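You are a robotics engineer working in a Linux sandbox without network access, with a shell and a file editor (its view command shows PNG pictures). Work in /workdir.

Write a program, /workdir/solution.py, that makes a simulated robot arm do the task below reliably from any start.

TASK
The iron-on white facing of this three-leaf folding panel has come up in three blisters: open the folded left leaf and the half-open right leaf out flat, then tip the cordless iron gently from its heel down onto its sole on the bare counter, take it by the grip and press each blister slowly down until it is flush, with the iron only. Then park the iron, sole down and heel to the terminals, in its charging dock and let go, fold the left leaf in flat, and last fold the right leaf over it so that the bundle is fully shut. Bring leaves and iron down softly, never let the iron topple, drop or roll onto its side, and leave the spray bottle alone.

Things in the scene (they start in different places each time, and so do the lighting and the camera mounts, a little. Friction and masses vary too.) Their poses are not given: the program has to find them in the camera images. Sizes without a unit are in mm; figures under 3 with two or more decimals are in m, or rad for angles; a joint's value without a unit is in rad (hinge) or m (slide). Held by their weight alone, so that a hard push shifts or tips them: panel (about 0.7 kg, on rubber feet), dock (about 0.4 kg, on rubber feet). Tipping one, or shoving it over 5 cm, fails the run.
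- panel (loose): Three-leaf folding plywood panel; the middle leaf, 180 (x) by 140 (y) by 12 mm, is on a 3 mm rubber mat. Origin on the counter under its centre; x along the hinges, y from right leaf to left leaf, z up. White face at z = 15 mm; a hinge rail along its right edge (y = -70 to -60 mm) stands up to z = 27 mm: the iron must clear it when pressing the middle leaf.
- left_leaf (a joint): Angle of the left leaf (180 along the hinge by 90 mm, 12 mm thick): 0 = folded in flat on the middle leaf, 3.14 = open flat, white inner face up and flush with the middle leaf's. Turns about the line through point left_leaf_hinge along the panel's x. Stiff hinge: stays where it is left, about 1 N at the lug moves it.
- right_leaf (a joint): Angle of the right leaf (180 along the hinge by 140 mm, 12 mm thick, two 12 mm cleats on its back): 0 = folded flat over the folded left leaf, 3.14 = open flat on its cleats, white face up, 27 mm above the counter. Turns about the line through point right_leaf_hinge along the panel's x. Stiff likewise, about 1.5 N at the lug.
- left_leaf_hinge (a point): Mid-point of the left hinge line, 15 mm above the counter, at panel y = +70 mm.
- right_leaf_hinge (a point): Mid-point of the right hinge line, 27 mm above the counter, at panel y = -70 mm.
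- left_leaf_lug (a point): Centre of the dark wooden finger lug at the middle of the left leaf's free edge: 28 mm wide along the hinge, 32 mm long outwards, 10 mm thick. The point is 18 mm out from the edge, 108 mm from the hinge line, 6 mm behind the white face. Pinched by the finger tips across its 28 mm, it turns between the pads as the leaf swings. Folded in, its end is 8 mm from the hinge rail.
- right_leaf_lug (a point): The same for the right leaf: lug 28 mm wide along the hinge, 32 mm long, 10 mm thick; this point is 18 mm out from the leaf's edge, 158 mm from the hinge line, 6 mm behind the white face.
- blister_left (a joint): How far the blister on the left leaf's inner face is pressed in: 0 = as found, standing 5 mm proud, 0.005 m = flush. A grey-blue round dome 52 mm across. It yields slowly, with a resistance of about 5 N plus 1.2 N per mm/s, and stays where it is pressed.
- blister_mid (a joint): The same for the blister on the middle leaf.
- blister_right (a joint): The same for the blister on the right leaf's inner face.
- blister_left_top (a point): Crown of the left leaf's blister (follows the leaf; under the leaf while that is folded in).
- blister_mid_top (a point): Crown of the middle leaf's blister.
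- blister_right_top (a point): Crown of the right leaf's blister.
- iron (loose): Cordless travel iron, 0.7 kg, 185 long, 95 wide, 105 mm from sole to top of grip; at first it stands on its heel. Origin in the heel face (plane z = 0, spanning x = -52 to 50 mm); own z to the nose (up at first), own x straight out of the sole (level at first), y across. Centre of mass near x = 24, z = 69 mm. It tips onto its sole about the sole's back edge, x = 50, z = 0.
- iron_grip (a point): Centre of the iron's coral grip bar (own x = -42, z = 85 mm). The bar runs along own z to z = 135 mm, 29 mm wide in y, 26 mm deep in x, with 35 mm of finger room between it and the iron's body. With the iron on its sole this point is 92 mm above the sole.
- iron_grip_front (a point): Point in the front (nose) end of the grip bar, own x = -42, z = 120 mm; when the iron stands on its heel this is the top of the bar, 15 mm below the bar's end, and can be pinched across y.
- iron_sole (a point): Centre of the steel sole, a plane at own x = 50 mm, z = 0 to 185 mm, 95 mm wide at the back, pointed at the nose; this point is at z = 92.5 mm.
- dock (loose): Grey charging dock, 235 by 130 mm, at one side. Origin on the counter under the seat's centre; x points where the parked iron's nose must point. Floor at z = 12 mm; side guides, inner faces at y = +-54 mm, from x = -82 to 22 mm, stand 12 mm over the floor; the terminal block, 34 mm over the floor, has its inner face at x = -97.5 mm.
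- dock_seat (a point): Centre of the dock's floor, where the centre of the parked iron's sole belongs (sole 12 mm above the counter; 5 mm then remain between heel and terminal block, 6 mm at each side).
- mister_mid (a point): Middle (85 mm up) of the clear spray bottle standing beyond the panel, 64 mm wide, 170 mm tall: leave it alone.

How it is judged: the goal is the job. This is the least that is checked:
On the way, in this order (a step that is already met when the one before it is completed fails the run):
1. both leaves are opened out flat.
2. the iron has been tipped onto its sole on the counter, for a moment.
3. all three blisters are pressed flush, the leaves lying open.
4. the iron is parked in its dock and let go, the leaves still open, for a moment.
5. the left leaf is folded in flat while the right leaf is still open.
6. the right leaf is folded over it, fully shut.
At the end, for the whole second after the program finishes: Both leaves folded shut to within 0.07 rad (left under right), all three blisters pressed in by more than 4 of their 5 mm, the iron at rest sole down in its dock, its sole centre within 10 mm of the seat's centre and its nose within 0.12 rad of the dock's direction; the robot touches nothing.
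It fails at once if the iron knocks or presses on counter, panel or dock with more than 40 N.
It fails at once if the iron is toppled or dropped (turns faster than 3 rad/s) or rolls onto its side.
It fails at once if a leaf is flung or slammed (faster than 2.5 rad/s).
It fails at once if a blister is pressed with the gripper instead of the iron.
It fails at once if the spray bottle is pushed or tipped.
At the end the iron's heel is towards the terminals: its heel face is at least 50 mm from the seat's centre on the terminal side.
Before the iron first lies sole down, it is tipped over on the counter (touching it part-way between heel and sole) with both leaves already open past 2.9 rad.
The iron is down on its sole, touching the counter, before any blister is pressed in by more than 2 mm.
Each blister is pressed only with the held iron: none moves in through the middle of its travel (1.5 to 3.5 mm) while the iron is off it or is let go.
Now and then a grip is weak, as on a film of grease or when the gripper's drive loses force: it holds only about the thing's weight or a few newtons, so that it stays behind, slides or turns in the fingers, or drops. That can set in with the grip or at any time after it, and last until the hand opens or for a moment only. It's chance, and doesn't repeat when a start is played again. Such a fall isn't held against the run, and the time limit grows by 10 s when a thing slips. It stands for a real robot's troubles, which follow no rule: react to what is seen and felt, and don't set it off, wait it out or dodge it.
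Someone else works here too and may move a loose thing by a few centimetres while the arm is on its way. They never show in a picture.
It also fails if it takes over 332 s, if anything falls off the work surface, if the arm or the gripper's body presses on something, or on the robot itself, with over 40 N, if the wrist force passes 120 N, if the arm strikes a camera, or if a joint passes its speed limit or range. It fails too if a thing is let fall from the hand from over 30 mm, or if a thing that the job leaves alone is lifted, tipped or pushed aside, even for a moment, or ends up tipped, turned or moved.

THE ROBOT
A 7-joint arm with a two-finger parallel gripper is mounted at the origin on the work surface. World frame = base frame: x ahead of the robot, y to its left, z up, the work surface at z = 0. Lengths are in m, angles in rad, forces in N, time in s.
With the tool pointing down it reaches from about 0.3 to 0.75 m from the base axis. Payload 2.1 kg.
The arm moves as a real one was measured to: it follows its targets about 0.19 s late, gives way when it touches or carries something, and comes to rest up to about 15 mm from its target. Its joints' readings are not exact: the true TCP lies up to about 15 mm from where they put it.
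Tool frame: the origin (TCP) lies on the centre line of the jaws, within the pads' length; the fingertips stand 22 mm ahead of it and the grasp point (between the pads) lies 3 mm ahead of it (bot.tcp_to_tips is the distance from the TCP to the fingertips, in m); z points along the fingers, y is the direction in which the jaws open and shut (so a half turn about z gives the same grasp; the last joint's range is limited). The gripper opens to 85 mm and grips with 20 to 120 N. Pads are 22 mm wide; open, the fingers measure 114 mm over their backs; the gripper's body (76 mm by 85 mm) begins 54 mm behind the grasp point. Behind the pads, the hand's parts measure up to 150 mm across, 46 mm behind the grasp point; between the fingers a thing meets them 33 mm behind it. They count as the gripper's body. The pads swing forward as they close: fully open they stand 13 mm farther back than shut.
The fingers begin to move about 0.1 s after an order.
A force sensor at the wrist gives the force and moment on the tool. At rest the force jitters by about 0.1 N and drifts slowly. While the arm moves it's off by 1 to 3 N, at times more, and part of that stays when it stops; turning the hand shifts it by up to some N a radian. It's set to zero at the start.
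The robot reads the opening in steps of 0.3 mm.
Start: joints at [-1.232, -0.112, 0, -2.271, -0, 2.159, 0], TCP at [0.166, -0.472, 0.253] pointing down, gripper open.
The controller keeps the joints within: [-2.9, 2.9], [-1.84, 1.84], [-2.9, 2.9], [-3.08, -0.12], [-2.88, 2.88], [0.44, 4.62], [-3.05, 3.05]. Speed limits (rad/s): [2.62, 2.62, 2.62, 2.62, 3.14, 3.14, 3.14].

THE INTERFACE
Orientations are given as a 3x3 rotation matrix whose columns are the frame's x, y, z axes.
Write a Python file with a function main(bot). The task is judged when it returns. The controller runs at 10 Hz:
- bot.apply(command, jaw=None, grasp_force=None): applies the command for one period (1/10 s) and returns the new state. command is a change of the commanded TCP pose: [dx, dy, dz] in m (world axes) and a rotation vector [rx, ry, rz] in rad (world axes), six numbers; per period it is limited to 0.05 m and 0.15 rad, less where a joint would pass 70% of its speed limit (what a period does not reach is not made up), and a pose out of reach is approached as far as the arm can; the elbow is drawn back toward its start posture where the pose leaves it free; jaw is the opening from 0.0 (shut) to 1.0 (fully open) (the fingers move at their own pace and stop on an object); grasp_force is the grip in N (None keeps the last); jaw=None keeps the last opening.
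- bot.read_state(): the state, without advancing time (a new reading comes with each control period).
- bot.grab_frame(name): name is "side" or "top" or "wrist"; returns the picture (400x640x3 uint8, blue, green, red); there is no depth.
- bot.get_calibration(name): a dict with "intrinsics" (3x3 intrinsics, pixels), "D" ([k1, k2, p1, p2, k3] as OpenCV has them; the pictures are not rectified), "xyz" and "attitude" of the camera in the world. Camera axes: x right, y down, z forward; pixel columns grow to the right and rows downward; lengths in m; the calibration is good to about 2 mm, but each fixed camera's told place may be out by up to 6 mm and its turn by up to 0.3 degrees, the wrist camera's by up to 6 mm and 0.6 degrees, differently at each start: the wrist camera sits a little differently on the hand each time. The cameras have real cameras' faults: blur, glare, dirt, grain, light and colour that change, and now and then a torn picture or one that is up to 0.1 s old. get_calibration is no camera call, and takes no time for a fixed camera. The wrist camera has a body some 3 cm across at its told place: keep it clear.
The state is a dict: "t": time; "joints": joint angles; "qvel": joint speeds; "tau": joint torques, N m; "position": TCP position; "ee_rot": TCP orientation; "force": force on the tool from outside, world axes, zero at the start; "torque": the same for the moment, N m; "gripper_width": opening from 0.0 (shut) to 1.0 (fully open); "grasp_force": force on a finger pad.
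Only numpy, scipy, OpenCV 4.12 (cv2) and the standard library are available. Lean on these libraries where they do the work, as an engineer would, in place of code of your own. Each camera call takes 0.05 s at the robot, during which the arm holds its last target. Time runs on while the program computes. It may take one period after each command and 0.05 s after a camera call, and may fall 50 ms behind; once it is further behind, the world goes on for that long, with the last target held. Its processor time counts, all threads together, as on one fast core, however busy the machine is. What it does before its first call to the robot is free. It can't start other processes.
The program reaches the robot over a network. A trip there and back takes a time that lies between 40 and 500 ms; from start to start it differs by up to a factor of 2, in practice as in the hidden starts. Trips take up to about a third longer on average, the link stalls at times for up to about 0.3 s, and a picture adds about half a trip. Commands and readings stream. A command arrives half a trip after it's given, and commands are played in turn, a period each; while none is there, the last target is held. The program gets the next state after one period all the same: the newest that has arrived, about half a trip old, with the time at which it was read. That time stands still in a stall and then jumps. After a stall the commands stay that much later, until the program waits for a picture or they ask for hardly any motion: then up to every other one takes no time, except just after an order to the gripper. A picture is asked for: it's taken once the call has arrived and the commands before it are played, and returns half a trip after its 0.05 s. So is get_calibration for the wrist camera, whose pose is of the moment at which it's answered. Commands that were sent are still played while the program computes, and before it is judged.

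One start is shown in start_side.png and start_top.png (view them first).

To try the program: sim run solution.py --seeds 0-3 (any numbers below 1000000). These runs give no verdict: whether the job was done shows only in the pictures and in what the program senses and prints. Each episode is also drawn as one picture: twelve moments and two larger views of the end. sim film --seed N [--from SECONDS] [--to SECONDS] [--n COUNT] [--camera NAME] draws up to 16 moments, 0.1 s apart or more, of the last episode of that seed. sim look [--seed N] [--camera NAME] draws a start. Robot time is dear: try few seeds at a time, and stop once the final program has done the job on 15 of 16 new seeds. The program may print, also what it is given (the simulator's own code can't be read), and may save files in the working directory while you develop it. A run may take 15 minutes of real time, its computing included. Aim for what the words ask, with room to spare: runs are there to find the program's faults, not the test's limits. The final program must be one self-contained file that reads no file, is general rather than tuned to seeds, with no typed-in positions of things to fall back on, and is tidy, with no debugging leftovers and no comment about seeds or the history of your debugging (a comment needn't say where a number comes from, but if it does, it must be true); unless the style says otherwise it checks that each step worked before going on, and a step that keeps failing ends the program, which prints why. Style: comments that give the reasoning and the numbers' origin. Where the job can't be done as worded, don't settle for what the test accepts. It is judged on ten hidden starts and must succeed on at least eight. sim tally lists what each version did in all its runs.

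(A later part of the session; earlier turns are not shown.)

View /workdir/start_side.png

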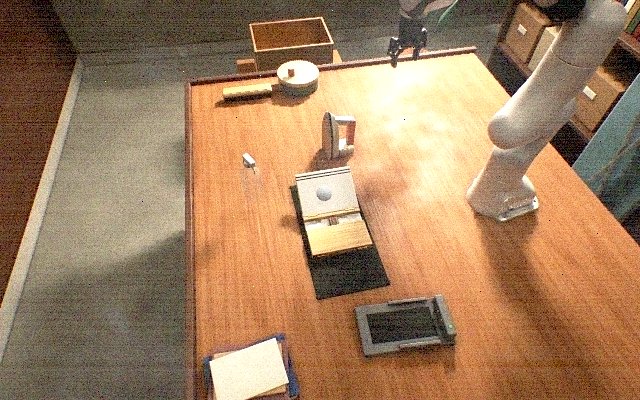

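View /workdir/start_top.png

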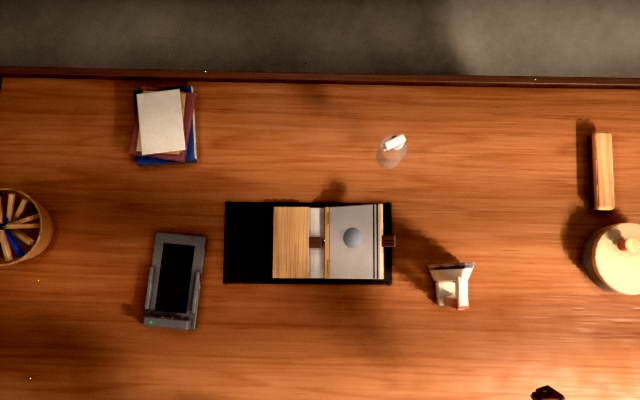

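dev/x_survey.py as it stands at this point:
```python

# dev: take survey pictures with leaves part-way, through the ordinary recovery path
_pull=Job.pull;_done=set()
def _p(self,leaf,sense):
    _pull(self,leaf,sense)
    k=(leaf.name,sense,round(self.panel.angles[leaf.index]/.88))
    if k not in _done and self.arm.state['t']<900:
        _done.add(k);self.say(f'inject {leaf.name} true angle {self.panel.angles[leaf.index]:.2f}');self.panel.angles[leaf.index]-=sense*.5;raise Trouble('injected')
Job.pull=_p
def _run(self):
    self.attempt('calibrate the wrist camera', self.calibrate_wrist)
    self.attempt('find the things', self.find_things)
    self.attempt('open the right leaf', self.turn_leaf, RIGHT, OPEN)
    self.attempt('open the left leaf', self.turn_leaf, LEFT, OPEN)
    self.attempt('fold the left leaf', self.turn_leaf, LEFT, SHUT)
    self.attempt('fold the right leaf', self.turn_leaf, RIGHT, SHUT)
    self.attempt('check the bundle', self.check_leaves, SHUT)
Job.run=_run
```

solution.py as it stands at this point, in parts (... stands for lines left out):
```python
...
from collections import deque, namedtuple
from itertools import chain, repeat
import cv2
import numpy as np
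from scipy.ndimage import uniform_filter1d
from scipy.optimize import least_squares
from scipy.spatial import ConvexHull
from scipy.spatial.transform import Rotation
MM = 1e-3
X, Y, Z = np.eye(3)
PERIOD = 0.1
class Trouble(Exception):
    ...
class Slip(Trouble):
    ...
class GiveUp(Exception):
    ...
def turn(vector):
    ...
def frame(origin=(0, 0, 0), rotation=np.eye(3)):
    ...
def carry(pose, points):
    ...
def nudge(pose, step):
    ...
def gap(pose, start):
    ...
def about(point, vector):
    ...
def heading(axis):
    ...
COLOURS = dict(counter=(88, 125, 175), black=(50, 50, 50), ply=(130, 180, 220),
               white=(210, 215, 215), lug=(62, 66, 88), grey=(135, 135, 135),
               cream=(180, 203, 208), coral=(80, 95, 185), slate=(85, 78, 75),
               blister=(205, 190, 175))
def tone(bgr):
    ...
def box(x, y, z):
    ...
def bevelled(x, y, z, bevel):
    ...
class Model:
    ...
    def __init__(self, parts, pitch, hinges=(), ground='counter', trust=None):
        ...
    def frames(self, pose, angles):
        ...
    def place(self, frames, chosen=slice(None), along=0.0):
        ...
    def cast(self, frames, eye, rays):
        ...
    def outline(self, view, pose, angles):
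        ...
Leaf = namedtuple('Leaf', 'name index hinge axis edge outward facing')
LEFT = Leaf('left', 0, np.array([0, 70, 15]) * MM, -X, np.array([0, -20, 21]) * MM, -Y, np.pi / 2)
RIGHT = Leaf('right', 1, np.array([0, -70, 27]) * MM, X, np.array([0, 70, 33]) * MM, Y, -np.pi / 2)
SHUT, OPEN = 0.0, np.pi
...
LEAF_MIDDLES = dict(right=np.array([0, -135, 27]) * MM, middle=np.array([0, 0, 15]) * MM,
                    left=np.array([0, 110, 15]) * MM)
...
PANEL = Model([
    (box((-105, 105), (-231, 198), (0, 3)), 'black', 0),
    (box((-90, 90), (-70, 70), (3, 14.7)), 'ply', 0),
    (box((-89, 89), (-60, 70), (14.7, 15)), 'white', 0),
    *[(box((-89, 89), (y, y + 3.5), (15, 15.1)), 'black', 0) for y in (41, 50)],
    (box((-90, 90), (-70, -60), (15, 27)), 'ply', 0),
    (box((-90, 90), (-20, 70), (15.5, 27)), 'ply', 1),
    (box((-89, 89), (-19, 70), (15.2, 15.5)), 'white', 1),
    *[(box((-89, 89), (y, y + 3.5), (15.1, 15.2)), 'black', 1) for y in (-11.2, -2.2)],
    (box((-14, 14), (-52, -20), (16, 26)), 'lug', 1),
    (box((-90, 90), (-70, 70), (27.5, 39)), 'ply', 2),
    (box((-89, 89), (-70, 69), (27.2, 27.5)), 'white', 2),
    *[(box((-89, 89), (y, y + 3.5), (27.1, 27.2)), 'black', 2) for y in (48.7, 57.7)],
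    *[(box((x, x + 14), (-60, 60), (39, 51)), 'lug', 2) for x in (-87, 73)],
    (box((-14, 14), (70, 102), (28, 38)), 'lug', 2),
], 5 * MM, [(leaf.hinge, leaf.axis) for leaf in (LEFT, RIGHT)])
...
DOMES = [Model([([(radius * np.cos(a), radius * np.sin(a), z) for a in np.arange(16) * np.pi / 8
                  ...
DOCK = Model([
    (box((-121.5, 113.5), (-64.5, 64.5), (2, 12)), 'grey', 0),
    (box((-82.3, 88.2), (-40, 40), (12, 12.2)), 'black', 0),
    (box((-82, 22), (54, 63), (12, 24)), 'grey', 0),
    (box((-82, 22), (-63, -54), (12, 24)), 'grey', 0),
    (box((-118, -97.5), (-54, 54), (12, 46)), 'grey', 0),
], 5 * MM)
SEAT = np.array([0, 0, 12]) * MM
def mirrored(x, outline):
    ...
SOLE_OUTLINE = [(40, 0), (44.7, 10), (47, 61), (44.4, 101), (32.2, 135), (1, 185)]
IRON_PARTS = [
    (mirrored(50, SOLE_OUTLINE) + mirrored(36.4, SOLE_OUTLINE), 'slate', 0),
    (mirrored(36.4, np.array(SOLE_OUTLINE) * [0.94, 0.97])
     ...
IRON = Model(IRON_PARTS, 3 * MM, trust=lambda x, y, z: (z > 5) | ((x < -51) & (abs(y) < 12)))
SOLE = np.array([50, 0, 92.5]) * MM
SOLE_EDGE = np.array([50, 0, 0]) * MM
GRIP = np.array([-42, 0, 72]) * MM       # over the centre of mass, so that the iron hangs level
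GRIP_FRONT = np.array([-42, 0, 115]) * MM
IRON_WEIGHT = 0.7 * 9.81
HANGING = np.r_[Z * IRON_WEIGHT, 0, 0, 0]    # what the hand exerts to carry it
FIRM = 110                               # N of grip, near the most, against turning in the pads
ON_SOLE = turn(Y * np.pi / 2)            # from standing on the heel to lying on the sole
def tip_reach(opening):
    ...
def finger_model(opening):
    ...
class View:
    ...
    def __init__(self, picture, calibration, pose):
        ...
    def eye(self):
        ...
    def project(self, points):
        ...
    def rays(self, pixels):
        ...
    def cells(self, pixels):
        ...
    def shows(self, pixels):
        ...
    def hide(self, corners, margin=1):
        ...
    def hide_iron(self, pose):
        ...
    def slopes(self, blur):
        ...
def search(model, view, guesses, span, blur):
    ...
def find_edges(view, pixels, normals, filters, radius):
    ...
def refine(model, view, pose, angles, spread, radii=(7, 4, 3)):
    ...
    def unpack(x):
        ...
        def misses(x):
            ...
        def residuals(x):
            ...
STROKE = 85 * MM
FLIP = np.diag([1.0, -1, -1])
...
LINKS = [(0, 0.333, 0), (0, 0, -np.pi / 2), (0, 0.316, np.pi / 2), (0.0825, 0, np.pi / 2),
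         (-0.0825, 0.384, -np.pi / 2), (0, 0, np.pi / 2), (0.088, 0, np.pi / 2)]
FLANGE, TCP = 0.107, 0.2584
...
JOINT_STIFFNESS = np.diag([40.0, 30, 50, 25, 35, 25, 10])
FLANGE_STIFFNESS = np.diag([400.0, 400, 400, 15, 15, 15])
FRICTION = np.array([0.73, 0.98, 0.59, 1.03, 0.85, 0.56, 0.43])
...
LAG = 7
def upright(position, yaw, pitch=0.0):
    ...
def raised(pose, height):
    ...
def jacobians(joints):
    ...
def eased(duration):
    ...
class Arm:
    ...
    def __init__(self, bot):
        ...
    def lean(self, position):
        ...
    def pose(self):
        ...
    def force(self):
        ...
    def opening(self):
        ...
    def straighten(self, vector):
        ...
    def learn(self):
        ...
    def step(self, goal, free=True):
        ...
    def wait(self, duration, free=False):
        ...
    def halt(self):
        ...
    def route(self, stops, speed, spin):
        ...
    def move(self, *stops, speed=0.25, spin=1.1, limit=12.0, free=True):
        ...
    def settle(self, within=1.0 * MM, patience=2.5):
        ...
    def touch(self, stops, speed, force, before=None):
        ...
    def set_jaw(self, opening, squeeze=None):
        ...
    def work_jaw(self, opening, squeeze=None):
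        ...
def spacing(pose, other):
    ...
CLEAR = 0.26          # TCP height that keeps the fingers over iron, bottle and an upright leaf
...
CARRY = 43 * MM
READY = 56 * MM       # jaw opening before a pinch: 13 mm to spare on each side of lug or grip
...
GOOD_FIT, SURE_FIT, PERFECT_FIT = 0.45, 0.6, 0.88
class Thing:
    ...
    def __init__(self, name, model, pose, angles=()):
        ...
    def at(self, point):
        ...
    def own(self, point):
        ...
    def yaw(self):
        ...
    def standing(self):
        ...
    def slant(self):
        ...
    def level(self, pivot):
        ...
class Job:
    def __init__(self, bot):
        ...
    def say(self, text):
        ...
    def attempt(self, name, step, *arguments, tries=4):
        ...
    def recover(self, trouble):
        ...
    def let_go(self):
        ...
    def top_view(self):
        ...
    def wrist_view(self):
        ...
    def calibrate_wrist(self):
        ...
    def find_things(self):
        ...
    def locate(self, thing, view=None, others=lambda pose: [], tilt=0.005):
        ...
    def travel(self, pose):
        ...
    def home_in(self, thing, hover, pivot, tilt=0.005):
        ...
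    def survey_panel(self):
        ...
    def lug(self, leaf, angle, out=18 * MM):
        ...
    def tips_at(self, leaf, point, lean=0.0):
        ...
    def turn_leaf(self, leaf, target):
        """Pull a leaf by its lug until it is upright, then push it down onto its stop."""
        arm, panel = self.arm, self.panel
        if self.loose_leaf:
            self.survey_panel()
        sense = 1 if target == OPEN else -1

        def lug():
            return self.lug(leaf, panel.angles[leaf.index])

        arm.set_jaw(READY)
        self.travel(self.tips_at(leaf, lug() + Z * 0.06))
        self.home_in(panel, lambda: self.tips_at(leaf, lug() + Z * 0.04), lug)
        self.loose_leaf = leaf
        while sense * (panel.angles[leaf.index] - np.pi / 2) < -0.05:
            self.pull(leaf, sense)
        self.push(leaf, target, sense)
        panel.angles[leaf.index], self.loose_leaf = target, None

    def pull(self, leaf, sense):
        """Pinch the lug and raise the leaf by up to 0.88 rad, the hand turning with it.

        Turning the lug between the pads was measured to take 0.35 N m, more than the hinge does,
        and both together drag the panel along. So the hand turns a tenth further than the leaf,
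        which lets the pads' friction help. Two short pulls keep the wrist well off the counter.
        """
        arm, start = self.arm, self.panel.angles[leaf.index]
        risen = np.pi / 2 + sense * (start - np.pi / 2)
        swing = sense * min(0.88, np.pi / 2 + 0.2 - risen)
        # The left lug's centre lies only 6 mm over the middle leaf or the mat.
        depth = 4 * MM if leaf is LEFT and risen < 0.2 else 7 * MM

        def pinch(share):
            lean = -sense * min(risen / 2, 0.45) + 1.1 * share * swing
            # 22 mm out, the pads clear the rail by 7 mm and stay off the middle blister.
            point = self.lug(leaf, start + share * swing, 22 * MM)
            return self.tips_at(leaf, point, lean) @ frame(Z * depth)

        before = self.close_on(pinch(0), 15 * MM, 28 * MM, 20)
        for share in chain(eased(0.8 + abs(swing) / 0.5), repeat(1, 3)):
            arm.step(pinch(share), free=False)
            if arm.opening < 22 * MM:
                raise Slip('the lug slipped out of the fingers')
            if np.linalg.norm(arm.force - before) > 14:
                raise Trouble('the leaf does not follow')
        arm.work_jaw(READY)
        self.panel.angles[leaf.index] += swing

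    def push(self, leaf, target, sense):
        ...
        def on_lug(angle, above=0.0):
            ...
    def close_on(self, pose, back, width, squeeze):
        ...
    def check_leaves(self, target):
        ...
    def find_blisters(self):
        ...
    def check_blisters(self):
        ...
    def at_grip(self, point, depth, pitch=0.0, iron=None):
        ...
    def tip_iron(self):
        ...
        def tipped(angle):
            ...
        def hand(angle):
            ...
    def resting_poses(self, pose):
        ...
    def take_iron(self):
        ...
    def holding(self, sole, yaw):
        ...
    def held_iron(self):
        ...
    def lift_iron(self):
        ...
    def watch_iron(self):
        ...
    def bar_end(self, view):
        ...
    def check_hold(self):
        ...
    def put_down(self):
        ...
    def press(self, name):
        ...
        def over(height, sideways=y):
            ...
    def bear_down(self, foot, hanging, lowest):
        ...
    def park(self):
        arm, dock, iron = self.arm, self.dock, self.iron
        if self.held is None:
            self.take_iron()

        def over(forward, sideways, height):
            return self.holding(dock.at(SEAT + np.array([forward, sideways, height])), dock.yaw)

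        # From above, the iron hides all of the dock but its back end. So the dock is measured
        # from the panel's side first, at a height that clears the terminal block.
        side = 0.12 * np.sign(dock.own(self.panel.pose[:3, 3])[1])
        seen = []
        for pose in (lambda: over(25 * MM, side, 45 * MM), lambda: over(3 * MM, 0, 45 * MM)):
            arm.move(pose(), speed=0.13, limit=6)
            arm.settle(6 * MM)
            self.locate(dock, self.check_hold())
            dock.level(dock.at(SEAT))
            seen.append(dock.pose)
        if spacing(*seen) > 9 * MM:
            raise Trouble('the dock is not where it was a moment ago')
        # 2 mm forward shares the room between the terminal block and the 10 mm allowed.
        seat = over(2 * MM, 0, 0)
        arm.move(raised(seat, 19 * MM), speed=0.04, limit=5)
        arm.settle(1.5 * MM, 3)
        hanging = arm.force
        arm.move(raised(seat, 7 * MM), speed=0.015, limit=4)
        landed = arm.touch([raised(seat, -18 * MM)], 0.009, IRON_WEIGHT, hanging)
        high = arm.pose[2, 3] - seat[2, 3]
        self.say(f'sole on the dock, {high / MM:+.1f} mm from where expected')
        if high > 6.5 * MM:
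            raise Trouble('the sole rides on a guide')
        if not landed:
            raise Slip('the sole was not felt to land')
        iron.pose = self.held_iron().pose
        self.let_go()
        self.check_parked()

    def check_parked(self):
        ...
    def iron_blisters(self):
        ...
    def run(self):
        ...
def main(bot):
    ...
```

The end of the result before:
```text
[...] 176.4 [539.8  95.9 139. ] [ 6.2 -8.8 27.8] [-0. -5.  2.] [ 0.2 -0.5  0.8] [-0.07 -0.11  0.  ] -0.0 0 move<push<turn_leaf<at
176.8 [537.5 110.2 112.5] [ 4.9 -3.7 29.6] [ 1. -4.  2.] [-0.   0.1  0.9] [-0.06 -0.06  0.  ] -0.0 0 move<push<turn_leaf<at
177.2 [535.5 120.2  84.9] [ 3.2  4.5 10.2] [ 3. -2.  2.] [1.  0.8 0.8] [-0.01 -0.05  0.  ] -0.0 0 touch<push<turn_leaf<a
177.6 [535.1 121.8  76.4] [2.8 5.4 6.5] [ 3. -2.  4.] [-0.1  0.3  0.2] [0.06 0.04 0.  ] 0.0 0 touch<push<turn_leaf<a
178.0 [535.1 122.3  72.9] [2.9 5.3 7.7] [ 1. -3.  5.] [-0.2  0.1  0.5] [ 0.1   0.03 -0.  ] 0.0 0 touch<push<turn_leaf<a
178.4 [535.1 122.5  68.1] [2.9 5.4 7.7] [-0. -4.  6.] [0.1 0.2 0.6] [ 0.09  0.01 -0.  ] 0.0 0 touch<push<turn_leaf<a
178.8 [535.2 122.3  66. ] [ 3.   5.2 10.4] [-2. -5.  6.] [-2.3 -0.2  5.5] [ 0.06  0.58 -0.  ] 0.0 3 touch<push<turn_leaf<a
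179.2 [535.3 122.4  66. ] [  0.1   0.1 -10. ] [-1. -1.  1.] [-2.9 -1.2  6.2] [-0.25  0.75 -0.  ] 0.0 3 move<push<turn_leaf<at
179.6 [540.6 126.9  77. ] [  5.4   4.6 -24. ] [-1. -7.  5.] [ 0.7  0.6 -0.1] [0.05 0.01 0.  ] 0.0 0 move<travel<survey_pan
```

```bash
cd /workdir && python3 - <<'E'
exec(open('/workdir/dev/ed.py').read())
rep("""        self.travel(self.tips_at(leaf, lug() + Z * 0.06))
        self.home_in(panel, lambda: self.tips_at(leaf, lug() + Z * 0.04), lug)
        self.loose_leaf = leaf
        while sense * (panel.angles[leaf.index] - np.pi / 2) < -0.05:
""","""        self.travel(self.tips_at(leaf, lug() + Z * 0.06))
        # An upright leaf shows only its edge from here, but is only pushed, which needs no precision.
        if abs(panel.angles[leaf.index] - np.pi / 2) > 0.3:
            self.home_in(panel, lambda: self.tips_at(leaf, lug() + Z * 0.04), lug)
        self.loose_leaf = leaf
        while sense * (panel.angles[leaf.index] - np.pi / 2) < -0.3:
""")
rep("""        arm.work_jaw(READY)
        self.panel.angles[leaf.index] += swing""","""        arm.work_jaw(70 * MM)        # turning back, the hand strays up to 10 mm along the hinge
        self.panel.angles[leaf.index] += swing""")
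save()
t=s.replace("""        arm.move(raised(seat, 7 * MM), speed=0.015, limit=4)
""","""        arm.move(raised(seat, 7 * MM), speed=0.015, limit=4)
        print('dock before',dock.pose[:3,3])
        seat = over(-16 * MM, 0, 0); arm.move(raised(seat, 6 * MM), speed=0.006, limit=15); arm.wait(1)
""")
t+=open('dev/hook.py').read()+'''
def _run(self):
    self.attempt('calibrate the wrist camera', self.calibrate_wrist)
    self.attempt('find the things', self.find_things)
    self.survey_panel()
    self.attempt('tip the iron', self.tip_iron)
    self.take_iron()
    self.arm.move(raised(self.arm.goal,.1)); 
    self.arm.move(self.holding(self.dock.at([.025,0,.15]),self.dock.yaw),speed=.2)
    self.arm.move(self.holding(self.dock.at([.025,0,.06]),self.dock.yaw),speed=.2)
    self.park=self.park
    side=Job.park
    self.attempt('park', self.park,tries=1)
Job.run=_run
'''
t=t.replace("side = 0.12 * np.sign(dock.own(self.panel.pose[:3, 3])[1])","side = -0.12 * np.sign(dock.own(self.panel.pose[:3, 3])[1])")
open('dev/run_c.py','w').write(t)
E
cat > dev/x_drop.py <<'E'

# dev: let the iron go at chosen moments, until the program itself opens the hand
class _Bot:
    def __init__(s,bot): s.b=bot;s.weak=False;s.n=0;s.plan=None
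    def __getattr__(s,k): return getattr(s.b,k)
    def apply(s,c,jaw=None,grasp_force=None):
        j=_JOB[0]
        if jaw>.5: s.weak=False
        elif s.plan and j.held is not None and j.arm.watch and s.plan[0](j):
            s.plan.pop(0);s.weak=3;j.say('INJECT drop')
        if s.weak: s.weak-=1;jaw=33/85
        return s.b.apply(c,jaw=jaw,grasp_force=grasp_force)
def _y(j): return j.panel.own(j.held_iron().at(SOLE))[1]
_m2=main
def main(bot):
    b=_Bot(bot)
    b.plan=PLAN
    _m2(b)
E
(echo; echo 'PLAN=[lambda j:abs(_y(j))<.21, lambda j:len(j.proud)==2 and abs(_y(j))<.07, lambda j:not j.proud and abs(j.dock.own(j.held_iron().at(SOLE))[1])<.05]') > dev/p1.py
cat solution.py dev/hook.py dev/x_drop.py dev/p1.py > dev/run_b.py
(sim run dev/run_c.py --seeds 1,8 > data/out_c.txt 2>&1 &) ; sim run dev/run_b.py --seeds 10,11 > data/out_b.txt 2>&1; grep -v " cop " data/out_b.txt; cat data/out_c.txt
```

```text
seed 10: ran (271.16 s, 7.52 s of it while the program computed)
  peaks (forces smoothed over 0.04 s; joint_speed as a share of its limit): {'wrist_N': 11.02, 'joint_speed': 0.49}
  printed:
      0.0 s  calibrate the wrist camera: done
      0.0 s  find the things: done
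     16.7 s  right leaf on its stop, -1.2 mm from where expected
     17.2 s  open the right leaf: done
     46.0 s  left leaf on its stop, +2.4 mm from where expected
     46.5 s  open the left leaf: done
     50.1 s  right blister at [   9. -134.] mm (contrast 0.95)
     50.1 s  middle blister at [-19.   1.] mm (contrast 0.93)
     50.1 s  left blister at [ 19. 111.] mm (contrast 0.92)
     50.1 s  find the blisters: done
     68.9 s  sole down, +1.1 mm from where expected
     70.2 s  tip the iron: done
     79.1 s  INJECT drop
     79.3 s  press the right blister: the grip on the iron gave way
     94.1 s  bar [1 0]
    100.7 s  right blister sank 2.5 mm, sole +4.1 mm from where expected
    101.3 s  press the right blister: done
    102.6 s  INJECT drop
    102.9 s  press the middle blister: the grip on the iron gave way
    118.2 s  bar [0 0]
    125.8 s  middle blister sank 2.1 mm, sole -2.8 mm from where expected
    126.6 s  press the middle blister: done
    128.9 s  bar [-1 -1]
    137.9 s  left blister sank 6.7 mm, sole -1.9 mm from where expected
    138.7 s  press the left blister: done
    141.1 s  bar [-1 -1]
    142.1 s  INJECT drop
    142.3 s  park the iron: the grip on the iron gave way
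    155.1 s  bar [2 2]
    157.2 s  bar [1 1]
    163.5 s  sole on the dock, -0.9 mm from where expected
    166.1 s  sole [7.3 0.5 1.9] mm from the seat, turned -0.004 rad
    166.1 s  park the iron: done
    169.3 s  right blister after pressing: contrast 0.01
    169.3 s  middle blister after pressing: contrast 0.97
    169.3 s  left blister after pressing: contrast 0.00
    169.3 s  check the blisters: done
    182.9 s  bar [1 1]
    191.4 s  middle blister sank 3.3 mm, sole -2.7 mm from where expected
    192.2 s  press the middle blister: done
    194.8 s  bar [1 1]
    196.8 s  bar [0 1]
    203.4 s  sole on the dock, +0.6 mm from where expected
    206.2 s  sole [ 4.4 -0.6  2.3] mm from the seat, turned -0.006 rad
    206.2 s  park the iron: done
    209.4 s  right blister after pressing: contrast 0.01
    209.4 s  middle blister after pressing: contrast 0.00
    209.4 s  left blister after pressing: contrast 0.00
    209.4 s  check the blisters: done
    234.3 s  left leaf on its stop, +2.4 mm from where expected
    234.8 s  fold the left leaf: done
    265.6 s  right leaf on its stop, +1.2 mm from where expected
    266.1 s  fold the right leaf: done
    269.6 s  check the bundle: done
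    log /workdir/data/r_17292_217.pkl
seed 11: ran (234.5 s, 6.5 s of it while the program computed)
  peaks (forces smoothed over 0.04 s; joint_speed as a share of its limit): {'wrist_N': 11.76, 'joint_speed': 0.6}
  printed:
      0.0 s  calibrate the wrist camera: done
      0.0 s  find the things: done
     15.1 s  right leaf on its stop, +0.3 mm from where expected
     15.6 s  open the right leaf: done
     44.5 s  left leaf on its stop, +1.0 mm from where expected
     45.0 s  open the left leaf: done
     48.6 s  right blister at [   9. -134.] mm (contrast 0.89)
     48.6 s  middle blister at [-19.   3.] mm (contrast 0.92)
     48.6 s  left blister at [ 20. 109.] mm (contrast 0.92)
     48.6 s  find the blisters: done
     67.9 s  sole down, +0.7 mm from where expected
     69.3 s  tip the iron: done
     78.9 s  INJECT drop
     79.1 s  press the left blister: the grip on the iron gave way
     95.7 s  bar [0 0]
    103.7 s  left blister sank 5.4 mm, sole -3.0 mm from where expected
    104.5 s  press the left blister: done
    105.5 s  INJECT drop
    105.7 s  press the middle blister: the grip on the iron gave way
    123.2 s  bar [0 0]
    131.0 s  middle blister sank 3.8 mm, sole -4.4 mm from where expected
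    131.8 s  press the middle blister: done
    134.3 s  bar [ 0 -1]
    141.1 s  right blister sank 5.6 mm, sole +0.8 mm from where expected
    141.7 s  press the right blister: done
    143.8 s  bar [ 0 -2]
    145.0 s  INJECT drop
    145.2 s  park the iron: the grip on the iron gave way
    160.9 s  bar [1 1]
    163.2 s  bar [0 0]
    167.8 s  sole on the dock, -0.5 mm from where expected
    171.0 s  sole [4.9 1.3 2.8] mm from the seat, turned -0.003 rad
    171.0 s  park the iron: done
    174.0 s  right blister after pressing: contrast 0.01
    174.0 s  middle blister after pressing: contrast 0.03
    174.0 s  left blister after pressing: contrast 0.01
    174.0 s  check the blisters: done
    199.4 s  left leaf on its stop, +0.7 mm from where expected
    199.9 s  fold the left leaf: done
    229.1 s  right leaf on its stop, +0.8 mm from where expected
    229.6 s  fold the right leaf: done
    233.0 s  check the bundle: done
    log /workdir/data/r_17266_249.pkl
seed 10 drawn, picture: /workdir/pics/film_23_10.png
seed 11 drawn, picture: /workdir/pics/film_23_11.png
2 run
seed 1: ran (59.55 s, 4.07 s of it while the program computed)
  peaks (forces smoothed over 0.04 s; joint_speed as a share of its limit): {'wrist_N': 7.79, 'joint_speed': 0.52}
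  printed:
      0.0 s  calibrate the wrist camera: done
      0.0 s  find the things: done
     26.1 s  sole down, +3.2 mm from where expected
     27.4 s  tip the iron: done
     44.2 s  bar [ 1 -2]
     46.4 s  bar [ 1 -2]
    dock before [0.43876859 0.33044412 0.00426432]
     55.5 s  sole on the dock, -2.4 mm from where expected
     58.1 s  sole [-2.3 -1.5  1.7] mm from the seat, turned -0.004 rad
     58.1 s  park: done
    log /workdir/data/r_17143_86.pkl
seed 8: ran (59.15 s, 3.98 s of it while the program computed)
  peaks (forces smoothed over 0.04 s; joint_speed as a share of its limit): {'wrist_N': 8.93, 'joint_speed': 0.52}; upsets: ['iron was moved 16 mm at 12.0 s']
  printed:
      0.0 s  calibrate the wrist camera: done
      0.0 s  find the things: done
     27.2 s  sole down, +0.9 mm from where expected
     28.5 s  tip the iron: done
     43.9 s  bar [2 0]
     45.9 s  bar [1 0]
    dock before [ 0.42380428 -0.34435194  0.00482934]
     55.1 s  sole on the dock, +0.1 mm from where expected
     57.6 s  sole [-2.2 -0.5  2.9] mm from the seat, turned +0.003 rad
     57.6 s  park: done
    log /workdir/data/r_17144_913.pkl
seed 1 drawn, picture: /workdir/pics/film_22_1.png
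seed 8 drawn, picture: /workdir/pics/film_22_8.png
2 run
```

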